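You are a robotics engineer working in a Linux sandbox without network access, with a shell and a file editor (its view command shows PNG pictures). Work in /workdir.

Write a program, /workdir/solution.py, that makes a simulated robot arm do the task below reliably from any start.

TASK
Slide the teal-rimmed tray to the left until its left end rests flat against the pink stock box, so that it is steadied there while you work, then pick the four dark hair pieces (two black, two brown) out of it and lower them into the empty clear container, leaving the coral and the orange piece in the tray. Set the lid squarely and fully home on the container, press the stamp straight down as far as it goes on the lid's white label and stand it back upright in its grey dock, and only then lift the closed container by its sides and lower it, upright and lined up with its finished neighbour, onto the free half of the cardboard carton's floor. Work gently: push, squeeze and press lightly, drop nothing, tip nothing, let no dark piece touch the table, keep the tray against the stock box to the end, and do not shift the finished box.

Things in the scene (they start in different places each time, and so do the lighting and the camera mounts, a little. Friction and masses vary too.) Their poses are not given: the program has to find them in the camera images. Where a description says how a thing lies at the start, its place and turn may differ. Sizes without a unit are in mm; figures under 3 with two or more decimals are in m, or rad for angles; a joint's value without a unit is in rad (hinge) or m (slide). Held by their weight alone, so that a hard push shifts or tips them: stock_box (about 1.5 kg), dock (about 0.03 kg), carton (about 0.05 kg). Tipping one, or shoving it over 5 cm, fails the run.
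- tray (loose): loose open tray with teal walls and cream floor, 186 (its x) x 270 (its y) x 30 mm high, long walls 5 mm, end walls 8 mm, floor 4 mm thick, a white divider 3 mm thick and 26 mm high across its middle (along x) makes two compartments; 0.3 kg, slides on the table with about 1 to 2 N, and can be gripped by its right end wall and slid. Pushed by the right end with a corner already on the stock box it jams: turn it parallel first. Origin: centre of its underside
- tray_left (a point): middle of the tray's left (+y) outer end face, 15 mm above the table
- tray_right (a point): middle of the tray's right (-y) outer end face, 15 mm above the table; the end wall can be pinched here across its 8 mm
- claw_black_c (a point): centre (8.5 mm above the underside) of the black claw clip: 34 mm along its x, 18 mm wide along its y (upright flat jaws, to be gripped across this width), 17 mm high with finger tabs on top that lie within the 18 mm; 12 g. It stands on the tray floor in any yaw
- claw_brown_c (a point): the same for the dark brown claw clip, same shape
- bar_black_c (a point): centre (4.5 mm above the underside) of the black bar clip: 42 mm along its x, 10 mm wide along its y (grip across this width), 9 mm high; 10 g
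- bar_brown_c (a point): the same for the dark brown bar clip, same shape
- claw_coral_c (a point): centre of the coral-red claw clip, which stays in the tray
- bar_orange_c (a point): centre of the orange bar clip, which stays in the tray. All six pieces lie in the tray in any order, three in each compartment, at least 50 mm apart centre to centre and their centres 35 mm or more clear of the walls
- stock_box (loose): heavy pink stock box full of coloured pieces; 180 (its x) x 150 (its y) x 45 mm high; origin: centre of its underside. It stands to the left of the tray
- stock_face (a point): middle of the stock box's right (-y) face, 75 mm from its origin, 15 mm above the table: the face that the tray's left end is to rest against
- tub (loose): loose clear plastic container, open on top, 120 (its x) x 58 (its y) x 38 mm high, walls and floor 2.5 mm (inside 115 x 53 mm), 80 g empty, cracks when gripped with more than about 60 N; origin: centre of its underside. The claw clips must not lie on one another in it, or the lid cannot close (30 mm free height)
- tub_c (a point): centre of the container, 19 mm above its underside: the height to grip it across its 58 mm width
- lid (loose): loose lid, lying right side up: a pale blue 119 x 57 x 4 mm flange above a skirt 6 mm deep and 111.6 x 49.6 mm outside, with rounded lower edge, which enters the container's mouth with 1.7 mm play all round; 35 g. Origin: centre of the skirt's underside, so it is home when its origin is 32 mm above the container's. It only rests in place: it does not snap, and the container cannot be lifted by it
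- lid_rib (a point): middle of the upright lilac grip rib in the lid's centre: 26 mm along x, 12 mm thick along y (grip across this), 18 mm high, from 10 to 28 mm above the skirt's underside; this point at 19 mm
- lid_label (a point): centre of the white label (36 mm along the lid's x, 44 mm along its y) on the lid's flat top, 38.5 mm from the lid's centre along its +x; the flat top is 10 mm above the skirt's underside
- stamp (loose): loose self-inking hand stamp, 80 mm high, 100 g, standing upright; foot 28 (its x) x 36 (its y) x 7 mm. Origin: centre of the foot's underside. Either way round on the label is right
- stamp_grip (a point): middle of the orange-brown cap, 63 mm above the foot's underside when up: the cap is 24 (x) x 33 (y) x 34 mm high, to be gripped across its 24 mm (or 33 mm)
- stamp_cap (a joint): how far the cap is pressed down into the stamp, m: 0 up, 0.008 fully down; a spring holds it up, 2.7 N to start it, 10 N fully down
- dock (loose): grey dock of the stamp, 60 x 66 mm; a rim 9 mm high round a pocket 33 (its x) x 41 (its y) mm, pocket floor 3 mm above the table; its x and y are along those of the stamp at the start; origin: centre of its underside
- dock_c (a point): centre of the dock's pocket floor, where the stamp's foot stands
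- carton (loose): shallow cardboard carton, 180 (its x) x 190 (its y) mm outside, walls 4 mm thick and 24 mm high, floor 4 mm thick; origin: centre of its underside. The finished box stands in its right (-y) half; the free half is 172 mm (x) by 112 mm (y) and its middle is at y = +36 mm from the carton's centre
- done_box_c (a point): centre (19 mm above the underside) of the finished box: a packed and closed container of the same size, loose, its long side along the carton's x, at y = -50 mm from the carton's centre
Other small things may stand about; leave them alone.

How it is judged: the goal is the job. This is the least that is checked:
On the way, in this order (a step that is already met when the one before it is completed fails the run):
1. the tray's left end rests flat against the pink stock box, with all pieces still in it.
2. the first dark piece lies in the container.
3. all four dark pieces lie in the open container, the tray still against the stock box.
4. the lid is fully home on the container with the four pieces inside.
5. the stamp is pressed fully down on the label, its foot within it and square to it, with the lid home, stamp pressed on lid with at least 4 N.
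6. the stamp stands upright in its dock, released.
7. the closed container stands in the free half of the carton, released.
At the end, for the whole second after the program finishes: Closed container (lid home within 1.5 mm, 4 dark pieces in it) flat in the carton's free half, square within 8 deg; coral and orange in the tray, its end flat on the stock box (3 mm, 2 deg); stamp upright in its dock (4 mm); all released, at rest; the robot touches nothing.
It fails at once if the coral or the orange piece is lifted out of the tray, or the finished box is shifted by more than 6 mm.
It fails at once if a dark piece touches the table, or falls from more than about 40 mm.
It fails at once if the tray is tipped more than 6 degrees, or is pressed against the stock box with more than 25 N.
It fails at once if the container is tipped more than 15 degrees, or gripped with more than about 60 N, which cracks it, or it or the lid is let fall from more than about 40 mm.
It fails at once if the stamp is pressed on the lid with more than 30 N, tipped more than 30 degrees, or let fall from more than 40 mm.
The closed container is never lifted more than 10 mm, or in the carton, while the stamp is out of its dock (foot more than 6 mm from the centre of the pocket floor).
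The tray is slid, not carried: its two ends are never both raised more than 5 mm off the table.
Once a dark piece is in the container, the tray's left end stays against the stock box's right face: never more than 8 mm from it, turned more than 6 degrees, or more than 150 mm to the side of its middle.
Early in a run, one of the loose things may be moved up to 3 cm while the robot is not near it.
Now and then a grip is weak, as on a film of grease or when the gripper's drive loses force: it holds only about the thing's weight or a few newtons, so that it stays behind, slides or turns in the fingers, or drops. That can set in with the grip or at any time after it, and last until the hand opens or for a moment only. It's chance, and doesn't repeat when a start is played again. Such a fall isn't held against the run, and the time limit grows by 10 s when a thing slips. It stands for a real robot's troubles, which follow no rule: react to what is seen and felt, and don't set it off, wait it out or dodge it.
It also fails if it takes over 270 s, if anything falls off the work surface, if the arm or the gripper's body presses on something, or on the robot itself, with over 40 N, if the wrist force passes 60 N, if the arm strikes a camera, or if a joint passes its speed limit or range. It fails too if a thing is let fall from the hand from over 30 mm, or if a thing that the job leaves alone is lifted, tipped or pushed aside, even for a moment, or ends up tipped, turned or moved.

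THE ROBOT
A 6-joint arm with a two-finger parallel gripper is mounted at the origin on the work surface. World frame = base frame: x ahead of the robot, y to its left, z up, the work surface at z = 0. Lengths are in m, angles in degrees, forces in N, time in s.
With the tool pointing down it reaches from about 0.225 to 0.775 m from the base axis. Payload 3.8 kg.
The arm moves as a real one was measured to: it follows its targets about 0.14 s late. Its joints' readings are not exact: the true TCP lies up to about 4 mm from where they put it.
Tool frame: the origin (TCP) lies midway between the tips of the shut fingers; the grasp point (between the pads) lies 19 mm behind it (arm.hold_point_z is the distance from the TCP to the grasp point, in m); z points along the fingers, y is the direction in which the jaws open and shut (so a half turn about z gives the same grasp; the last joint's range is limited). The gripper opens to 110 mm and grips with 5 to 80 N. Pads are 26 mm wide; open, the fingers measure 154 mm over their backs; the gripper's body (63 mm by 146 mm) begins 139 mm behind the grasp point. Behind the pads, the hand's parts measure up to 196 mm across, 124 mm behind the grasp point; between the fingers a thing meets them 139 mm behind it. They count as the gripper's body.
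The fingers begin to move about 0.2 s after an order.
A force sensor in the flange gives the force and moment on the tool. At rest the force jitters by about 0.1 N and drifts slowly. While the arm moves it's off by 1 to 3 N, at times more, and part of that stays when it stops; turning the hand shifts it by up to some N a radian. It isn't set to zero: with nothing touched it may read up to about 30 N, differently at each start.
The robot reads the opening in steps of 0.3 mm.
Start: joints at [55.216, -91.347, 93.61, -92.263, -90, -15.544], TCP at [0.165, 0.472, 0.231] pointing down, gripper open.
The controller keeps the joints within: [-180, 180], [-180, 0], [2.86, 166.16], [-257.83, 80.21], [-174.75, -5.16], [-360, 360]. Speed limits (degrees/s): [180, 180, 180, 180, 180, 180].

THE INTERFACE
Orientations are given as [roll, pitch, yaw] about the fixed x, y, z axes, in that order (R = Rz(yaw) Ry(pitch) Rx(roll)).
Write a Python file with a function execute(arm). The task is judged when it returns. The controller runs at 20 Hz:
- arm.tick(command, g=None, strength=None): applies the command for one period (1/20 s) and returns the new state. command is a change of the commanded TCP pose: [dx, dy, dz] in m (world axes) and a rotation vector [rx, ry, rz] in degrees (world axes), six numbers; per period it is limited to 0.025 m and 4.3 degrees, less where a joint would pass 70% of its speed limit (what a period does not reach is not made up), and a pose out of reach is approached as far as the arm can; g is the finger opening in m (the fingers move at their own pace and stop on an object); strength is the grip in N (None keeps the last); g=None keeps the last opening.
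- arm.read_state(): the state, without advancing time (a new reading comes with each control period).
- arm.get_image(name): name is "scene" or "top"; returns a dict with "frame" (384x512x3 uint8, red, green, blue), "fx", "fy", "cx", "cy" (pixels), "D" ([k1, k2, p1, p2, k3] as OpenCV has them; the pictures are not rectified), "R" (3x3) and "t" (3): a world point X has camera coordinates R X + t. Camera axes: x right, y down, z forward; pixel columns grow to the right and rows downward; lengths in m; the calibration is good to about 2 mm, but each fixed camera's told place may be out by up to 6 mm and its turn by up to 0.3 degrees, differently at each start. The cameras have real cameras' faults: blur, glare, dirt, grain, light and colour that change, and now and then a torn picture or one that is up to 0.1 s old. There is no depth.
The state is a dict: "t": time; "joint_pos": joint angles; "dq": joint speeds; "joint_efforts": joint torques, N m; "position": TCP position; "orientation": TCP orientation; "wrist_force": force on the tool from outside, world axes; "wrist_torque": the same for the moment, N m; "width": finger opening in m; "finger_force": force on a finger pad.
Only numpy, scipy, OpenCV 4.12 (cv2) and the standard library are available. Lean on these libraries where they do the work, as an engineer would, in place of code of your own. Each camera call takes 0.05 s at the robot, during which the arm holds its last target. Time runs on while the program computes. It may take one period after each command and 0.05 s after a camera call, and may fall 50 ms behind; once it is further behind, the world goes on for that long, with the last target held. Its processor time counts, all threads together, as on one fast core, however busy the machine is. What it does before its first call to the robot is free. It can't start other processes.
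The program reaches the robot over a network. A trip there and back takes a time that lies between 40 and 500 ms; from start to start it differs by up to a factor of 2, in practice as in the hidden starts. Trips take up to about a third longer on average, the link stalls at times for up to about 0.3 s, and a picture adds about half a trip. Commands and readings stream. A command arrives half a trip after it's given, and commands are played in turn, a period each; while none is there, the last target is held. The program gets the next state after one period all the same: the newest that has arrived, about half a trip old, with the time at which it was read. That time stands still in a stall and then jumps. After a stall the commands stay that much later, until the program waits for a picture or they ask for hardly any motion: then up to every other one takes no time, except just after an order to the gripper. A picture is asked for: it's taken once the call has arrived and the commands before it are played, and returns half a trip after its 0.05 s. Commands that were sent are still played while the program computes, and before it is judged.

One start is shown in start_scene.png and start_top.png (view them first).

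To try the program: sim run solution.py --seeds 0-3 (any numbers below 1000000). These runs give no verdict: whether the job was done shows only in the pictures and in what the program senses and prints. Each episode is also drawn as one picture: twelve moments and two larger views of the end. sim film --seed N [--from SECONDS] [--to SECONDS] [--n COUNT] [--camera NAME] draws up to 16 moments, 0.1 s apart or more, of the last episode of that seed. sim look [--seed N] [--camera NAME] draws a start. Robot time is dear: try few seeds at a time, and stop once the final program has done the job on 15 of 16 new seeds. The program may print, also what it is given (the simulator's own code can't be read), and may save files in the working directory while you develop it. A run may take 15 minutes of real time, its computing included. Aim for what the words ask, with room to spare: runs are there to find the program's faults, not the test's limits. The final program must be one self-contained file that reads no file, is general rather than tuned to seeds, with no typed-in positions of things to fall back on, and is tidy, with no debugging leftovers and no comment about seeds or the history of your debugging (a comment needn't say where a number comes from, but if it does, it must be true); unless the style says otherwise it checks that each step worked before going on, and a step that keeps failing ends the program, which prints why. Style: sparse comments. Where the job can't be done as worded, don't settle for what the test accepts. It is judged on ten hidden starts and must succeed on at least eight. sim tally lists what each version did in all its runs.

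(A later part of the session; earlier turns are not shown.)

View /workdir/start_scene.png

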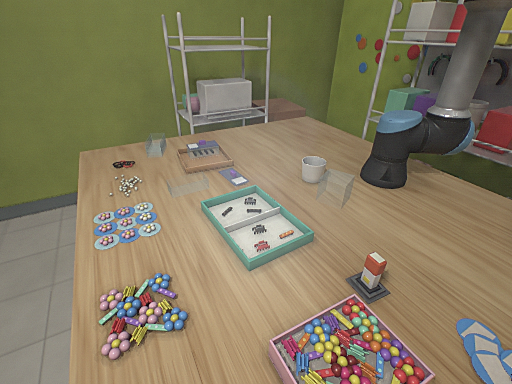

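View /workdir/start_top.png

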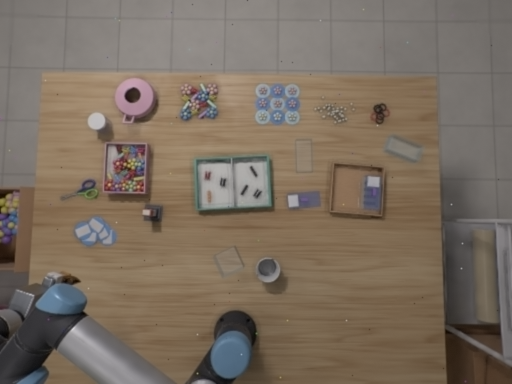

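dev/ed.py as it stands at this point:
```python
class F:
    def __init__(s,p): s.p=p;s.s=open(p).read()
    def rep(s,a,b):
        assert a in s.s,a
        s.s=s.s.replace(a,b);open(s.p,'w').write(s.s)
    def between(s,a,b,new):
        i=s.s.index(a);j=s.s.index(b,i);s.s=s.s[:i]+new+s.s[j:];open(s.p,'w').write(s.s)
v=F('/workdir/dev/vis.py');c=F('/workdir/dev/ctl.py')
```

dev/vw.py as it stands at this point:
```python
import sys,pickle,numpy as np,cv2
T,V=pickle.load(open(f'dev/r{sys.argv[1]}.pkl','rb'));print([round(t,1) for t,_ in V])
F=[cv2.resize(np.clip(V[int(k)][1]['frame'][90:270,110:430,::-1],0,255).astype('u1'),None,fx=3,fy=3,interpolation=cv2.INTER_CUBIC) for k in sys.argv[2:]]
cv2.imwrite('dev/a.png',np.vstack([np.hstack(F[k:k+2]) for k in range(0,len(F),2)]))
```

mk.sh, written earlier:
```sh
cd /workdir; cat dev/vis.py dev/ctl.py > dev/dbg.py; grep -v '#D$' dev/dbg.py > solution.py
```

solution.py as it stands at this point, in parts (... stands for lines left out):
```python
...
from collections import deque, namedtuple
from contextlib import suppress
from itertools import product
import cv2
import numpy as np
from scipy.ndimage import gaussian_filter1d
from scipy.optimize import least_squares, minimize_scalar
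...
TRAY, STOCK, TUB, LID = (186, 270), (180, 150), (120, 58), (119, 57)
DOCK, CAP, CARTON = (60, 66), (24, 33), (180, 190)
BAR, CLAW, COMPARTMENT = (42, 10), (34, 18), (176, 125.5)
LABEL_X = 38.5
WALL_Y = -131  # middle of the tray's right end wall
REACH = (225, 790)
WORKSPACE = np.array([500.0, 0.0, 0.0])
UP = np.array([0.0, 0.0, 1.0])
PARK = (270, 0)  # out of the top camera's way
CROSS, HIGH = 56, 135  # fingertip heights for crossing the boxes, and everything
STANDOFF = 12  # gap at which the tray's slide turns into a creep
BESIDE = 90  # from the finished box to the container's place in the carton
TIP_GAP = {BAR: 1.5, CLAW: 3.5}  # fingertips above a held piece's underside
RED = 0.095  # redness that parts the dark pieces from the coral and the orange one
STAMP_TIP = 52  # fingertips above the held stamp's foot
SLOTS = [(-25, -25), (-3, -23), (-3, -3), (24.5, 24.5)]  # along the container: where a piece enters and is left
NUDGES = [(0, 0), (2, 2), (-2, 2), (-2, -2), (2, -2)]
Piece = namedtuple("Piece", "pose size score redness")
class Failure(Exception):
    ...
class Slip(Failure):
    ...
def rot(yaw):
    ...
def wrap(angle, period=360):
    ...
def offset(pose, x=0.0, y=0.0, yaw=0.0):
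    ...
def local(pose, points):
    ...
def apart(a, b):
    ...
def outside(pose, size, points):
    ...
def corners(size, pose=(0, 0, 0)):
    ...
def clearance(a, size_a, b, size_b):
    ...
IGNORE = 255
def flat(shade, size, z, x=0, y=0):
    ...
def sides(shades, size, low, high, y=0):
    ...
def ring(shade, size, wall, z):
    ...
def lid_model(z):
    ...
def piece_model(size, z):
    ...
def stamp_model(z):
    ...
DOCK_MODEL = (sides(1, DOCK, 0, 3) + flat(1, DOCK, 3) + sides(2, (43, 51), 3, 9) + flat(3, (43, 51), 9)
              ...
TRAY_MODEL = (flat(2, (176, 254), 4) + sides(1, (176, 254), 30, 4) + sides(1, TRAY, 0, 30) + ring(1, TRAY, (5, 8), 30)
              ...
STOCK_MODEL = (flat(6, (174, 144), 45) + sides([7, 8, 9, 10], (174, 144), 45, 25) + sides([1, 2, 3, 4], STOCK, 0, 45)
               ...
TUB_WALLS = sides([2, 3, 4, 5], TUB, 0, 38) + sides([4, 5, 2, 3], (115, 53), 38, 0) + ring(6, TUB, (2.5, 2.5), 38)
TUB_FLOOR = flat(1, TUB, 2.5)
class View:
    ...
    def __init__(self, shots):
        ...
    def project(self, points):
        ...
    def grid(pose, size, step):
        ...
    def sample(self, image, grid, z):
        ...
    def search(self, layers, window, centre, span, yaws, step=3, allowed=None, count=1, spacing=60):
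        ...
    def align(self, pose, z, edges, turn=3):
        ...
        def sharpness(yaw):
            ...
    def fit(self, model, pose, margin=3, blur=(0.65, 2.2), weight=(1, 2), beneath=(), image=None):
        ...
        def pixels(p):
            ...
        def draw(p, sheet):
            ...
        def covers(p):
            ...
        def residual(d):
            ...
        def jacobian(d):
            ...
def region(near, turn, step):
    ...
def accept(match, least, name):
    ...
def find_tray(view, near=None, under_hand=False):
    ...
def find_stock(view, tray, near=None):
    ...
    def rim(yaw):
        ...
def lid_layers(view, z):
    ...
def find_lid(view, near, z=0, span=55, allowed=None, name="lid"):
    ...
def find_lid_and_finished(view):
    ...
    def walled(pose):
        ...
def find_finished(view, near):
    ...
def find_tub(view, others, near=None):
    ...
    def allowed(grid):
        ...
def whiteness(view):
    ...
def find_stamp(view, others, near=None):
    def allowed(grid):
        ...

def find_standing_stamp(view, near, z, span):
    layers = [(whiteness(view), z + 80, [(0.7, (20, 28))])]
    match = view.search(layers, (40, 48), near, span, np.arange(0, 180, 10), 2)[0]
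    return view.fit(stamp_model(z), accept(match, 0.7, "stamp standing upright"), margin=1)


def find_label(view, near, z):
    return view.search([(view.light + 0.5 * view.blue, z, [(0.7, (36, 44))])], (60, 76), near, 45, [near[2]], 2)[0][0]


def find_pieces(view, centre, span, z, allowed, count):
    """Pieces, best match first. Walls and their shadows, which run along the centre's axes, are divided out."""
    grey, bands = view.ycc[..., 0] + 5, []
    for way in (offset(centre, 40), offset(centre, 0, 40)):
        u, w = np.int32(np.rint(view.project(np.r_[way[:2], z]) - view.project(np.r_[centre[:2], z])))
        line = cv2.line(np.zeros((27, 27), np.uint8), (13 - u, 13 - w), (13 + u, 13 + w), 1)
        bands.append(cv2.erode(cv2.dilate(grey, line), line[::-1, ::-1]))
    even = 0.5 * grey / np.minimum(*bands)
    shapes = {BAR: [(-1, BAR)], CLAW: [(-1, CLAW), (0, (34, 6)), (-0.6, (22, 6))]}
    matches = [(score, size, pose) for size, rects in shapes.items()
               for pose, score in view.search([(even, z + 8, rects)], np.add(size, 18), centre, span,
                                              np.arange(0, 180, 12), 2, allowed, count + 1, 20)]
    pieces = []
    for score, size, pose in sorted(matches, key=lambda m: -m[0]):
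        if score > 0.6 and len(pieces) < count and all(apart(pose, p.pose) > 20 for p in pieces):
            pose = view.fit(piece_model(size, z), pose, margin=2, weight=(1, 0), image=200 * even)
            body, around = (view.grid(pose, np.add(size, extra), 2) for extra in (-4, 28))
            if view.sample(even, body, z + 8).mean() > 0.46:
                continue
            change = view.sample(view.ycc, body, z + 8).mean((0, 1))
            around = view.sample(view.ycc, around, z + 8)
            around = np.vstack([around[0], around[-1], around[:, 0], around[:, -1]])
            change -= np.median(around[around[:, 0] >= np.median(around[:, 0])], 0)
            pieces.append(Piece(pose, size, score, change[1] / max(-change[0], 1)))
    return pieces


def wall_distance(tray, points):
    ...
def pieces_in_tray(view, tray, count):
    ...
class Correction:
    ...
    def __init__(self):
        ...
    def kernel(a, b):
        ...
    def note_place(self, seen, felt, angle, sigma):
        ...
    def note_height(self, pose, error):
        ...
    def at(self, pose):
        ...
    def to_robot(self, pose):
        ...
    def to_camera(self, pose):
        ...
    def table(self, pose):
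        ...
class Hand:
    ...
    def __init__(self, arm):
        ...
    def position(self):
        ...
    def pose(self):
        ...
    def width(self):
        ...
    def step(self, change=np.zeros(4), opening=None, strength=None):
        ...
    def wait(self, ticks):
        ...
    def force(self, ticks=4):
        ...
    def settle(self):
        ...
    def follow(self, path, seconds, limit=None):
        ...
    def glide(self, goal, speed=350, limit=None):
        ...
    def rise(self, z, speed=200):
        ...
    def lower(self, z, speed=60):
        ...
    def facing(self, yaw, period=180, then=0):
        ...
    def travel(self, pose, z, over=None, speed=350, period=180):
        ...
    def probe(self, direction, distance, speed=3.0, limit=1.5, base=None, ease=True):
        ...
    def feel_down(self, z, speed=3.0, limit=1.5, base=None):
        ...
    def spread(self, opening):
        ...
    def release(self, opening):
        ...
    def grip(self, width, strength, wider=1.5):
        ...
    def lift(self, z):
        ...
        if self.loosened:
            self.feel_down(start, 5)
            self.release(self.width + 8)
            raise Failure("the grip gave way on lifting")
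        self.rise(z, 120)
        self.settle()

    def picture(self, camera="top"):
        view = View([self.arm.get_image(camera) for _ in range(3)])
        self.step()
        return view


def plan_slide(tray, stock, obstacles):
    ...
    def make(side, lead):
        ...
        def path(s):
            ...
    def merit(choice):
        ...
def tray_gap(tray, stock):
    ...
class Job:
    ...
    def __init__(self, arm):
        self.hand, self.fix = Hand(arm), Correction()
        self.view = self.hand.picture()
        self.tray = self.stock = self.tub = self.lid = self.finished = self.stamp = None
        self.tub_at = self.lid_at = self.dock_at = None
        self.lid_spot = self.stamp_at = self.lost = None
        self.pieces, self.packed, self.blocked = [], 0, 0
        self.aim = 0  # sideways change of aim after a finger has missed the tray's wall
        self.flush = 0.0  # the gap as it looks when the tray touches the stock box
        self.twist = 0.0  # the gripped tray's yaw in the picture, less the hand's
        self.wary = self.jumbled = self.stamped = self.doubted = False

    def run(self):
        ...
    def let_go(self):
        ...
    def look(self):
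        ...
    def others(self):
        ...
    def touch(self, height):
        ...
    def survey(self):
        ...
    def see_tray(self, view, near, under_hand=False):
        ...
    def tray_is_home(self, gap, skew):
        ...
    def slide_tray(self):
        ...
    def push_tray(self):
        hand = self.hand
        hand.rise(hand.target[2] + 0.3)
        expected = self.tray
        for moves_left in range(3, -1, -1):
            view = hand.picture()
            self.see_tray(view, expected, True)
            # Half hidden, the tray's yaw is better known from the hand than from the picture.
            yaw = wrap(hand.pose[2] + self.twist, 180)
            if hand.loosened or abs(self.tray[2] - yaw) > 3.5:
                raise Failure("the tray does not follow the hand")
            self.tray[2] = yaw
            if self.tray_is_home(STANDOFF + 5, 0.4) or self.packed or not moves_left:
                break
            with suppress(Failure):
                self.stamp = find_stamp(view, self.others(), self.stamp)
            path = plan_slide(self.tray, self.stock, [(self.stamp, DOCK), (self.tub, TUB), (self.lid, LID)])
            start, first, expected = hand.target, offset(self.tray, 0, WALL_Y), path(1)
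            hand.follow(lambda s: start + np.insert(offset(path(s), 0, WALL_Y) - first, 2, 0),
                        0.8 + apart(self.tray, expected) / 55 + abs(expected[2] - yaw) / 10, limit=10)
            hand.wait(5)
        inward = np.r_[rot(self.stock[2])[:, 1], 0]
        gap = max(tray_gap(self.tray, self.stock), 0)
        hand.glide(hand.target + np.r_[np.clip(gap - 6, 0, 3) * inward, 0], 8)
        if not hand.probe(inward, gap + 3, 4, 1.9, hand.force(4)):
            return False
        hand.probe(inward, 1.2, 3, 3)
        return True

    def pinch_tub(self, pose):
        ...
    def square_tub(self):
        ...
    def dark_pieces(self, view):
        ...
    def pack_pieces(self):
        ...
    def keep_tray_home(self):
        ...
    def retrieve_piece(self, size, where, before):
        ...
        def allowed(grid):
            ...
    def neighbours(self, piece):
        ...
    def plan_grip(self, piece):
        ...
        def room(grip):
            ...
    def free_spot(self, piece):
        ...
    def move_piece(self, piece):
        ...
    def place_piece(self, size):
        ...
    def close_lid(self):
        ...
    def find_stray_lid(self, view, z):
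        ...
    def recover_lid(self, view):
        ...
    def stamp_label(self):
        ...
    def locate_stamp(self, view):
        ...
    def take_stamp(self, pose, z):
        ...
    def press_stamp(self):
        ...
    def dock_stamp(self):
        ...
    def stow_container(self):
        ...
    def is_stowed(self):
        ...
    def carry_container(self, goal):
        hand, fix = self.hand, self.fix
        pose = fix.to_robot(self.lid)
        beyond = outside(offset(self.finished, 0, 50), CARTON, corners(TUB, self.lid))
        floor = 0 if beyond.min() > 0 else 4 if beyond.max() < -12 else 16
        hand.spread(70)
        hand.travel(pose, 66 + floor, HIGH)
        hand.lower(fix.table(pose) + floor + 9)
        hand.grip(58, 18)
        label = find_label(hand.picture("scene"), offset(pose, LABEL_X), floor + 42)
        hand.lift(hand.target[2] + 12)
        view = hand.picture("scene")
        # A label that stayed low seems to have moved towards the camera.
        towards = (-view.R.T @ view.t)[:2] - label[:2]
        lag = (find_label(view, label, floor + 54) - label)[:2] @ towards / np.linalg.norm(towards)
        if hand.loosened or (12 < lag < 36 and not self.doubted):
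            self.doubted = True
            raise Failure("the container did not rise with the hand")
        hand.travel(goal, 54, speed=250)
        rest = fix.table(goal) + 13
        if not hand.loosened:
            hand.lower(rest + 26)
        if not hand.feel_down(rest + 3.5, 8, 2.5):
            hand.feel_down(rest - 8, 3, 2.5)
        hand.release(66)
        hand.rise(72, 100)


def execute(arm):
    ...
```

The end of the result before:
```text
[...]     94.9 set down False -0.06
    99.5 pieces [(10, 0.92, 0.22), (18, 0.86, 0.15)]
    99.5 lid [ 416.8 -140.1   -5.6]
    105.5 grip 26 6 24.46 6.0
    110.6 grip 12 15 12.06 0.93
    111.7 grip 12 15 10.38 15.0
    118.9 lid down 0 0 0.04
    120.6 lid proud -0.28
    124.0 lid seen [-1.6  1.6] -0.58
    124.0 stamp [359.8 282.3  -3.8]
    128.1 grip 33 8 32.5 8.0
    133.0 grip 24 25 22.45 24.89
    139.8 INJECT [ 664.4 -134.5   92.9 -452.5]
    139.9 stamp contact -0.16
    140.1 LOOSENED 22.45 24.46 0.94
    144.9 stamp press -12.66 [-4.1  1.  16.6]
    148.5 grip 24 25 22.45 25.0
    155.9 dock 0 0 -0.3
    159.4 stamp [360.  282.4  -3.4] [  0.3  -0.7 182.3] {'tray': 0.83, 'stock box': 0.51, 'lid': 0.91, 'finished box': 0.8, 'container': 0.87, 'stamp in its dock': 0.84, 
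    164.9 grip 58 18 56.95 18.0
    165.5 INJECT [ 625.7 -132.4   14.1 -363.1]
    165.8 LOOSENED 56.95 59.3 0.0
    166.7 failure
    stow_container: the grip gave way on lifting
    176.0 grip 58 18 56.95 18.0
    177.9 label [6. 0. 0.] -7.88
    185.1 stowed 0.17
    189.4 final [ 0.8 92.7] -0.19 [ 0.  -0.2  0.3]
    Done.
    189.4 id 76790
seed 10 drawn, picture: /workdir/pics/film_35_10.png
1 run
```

```bash
cd /workdir/dev; sed -n 5,24p log3 | cut -c1-130; python3 - <<'E'
from ed import *
c.between("        hand.grip(58, 18)\n","        hand.travel(goal, 54",'''        empty = hand.force(6)
        hand.grip(58, 18)
        # After going up and a little down again, only a container that hangs free still pulls on the hand.
        hand.lift(hand.target[2] + 9)
        hand.lower(hand.target[2] - 4, 15)
        weight = (empty - hand.force(6))[2]
        log("weight", weight)  #D
        if hand.loosened or (weight < 0.5 and self.doubts < 2):
            self.doubts += 1
            hand.feel_down(hand.target[2] - 5, 4)
            hand.release(68)
            raise Failure("the container did not rise with the hand")
''')
c.rep(" = self.doubted = False"," = False");c.rep("self.pieces, self.packed, self.blocked = [], 0, 0","self.pieces = []\n        self.packed = self.blocked = self.doubts = 0")
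c.rep('def picture(self, camera="top"):\n        view = View([self.arm.get_image(camera)','def picture(self):\n        view = View([self.arm.get_image("top")')
c.rep("hand.probe(inward, 1.2, 3, 3)","hand.probe(inward, 2, 3, 5)")
v.between("def find_label","def find_pieces","")
E
cd ..; sh dev/mk.sh; sim run dev/dbg.py --seeds 12-15 > dev/log4; cat > dev/sum.sh <<'E'
grep -v '== \| pieces \|hover\| touch \| fix \| tub \[\| lid \[\| seen \[.*\] \[\| stamp \[\|stamp contact\|drawn' $1 | awk '!($2=="grip" && $6>0.9*$4) && !($2=="tray" && $3!="touched" && $1<150) && !($2=="set" && $4=="False")' | cut -c1-140
E
sh dev/sum.sh dev/log4; python3 dev/vw.py 81185 -9 -5 -4 -1
```

View /workdir/dev/a.png

```text
    0.5 seen [567.9 105.   -1.9] [543.5 381.3   2.3] [ 639.  -136.6  351.2] [ 461.5 -400.4   -2.9] [ 443.6 -137.9  -10.6] [357.5 2
    0.5 == slide_tray
    7.4 hover [-0.3 -0.9  0.4]
    11.3 grip 8 30 5.7 30.0
    12.1 tray [566.9 104.2  -1.8] [-0.9 -0.8  0.1] [561.9 386.9   1.7] gap 73.0
    15.6 tray [570.1 164.3   2.8] [ 1.6 -0.6  1.1] [562.2 387.6   2. ] gap 13.39
    19.5 tray touched
    23.8 tray [568.  179.4   5.1] [-2.  15.1  3.4] [562.4 388.7   2. ] gap -0.42
    23.8 twist 1.0
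    23.8 failure
    slide_tray: the tray is not flat against the stock box
    24.8 == slide_tray
    24.8 tray [568.1 179.5   5.3] [0.1 0.1 0.1] [561.9 388.3   1.8] gap -0.9
    28.3 hover [ 0.8 -0.9 -2.4]
    32.1 grip 8 30 6.03 29.94
    32.6 tray [567.9 179.5   2.3] [-0.2 -0.  -2.9] [561.9 388.7   1.7] gap -0.7
    35.6 tray [593.1 164.6   1.6] [-5.4 -3.1 -0.1] [561.5 388.6   2. ] gap 14.9
    39.4 tray touched
    44.0 tray [592.6 181.2   1.3] [-0.5 16.6 -0.4] [562.5 390.1   1. ] gap -0.6
    44.0 twist 0.8
seed 12: ran (179.6 s, 4.81 s of it while the program computed)
  peaks (forces smoothed over 0.04 s; joint_speed as a share of its limit): {'wrist_N': 15.65, 'joint_speed': 0.54}
  printed:
    18.6 tray touched
    23.3 twist -0.01
    63.4 grip 10 8 10.05 0.48
    122.2 lid down 0 0 -0.26
    123.9 lid proud -0.53
    127.2 lid seen [-1.1  1.2] 0.1
    146.7 stamp press -10.43 [-2.9  1.4 16.6]
    154.6 dock 0 0 -0.11
    165.5 weight 1.79
    173.0 stowed 0.59
    177.7 final [ 1. 91.] -0.35 [-0. -0. -0.]
    177.7 tray [576.9 168.9  -2.9] [-0.1 -0.  -0. ] [571.4 378.6  -2.7] gap -0.75
    Done.
    177.7 id 60640
seed 13: ran (192.66 s, 5.15 s of it while the program computed)
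  peaks (forces smoothed over 0.04 s; joint_speed as a share of its limit): {'wrist_N': 17.1, 'joint_speed': 0.51}
  printed:
    19.3 tray touched
    24.1 twist 0.05
    80.7 failure
    pack_pieces: the hand met something unexpected
    135.2 lid down 0 0 -0.19
    136.9 lid proud -0.23
    140.0 lid seen [2.9 1.7] -0.19
    159.3 stamp press -10.17 [-2.7  2.4 18.2]
    167.2 dock 0 0 -0.67
    178.7 weight 1.61
    185.9 stowed 0.21
    190.8 final [ 0.2 91.3] -0.08 [ 0.3 -0.1  0.1]
    190.8 tray [479.8 131.5  -1.9] [ 0.3 -0.4 -0. ] [488.3 344.7  -1.7] gap 3.33
    Done.
    190.8 id 43235
seed 14: ran (207.54 s, 4.9 s of it while the program computed)
  peaks (forces smoothed over 0.04 s; joint_speed as a share of its limit): {'wrist_N': 15.53, 'joint_speed': 0.61}
  printed:
    12.1 grip 8 30 6.37 10.82
    23.7 tray touched
    28.6 twist 0.06
    73.2 regrasp [ 3.2 10.5 90. ]
    149.0 lid down 0 0 -0.04
    150.7 lid proud -0.29
    154.3 lid seen [-0.1  1.9] 0.07
    174.2 stamp press -10.16 [-1.6  2.2 16.6]
    182.1 dock 0 0 -0.31
    193.6 weight 1.65
    200.7 stowed 0.36
    205.8 final [ 2.1 90.3] -0.26 [0.5 0.1 0. ]
    205.8 tray [580.1 167.1   3.5] [-0.2  0.   0. ] [567.9 375.    3.8] gap -1.72
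    Done.
    205.8 id 68804
seed 15: ran (202.32 s, 6.61 s of it while the program computed)
  peaks (forces smoothed over 0.04 s; joint_speed as a share of its limit): {'wrist_N': 17.3, 'joint_speed': 0.47}
  printed:
    29.6 twist 0.1
    29.6 failure
    slide_tray: the tray is not flat against the stock box
    39.9 tray touched
    44.7 twist 0.12
    133.8 grip 12 15 12.06 0.72
    143.0 lid down 0 0 -0.08
    144.8 lid proud -0.47
    148.2 lid seen [-0.9  1.7] 0.18
    168.8 stamp press -10.17 [-3.5  2.5 18.2]
    176.8 dock 0 0 -0.31
    188.1 weight 2.03
    195.4 stowed 0.41
    200.4 final [ 1.3 90.9] 0.46 [ 0. -0.  0.]
    200.4 tray [564.  170.8  -3.9] [0.  0.1 0. ] [579.7 379.1  -3.8] gap -1.07
    Done.
    200.4 id 43596
4 run
[0, 12.1, 15.6, 23.8, 24.8, 32.6, 35.6, 44.0, 62.5, 89.5, 101.4, 118.2, 148.8, 168.1, 190.5, 220.5, 239.0]
```

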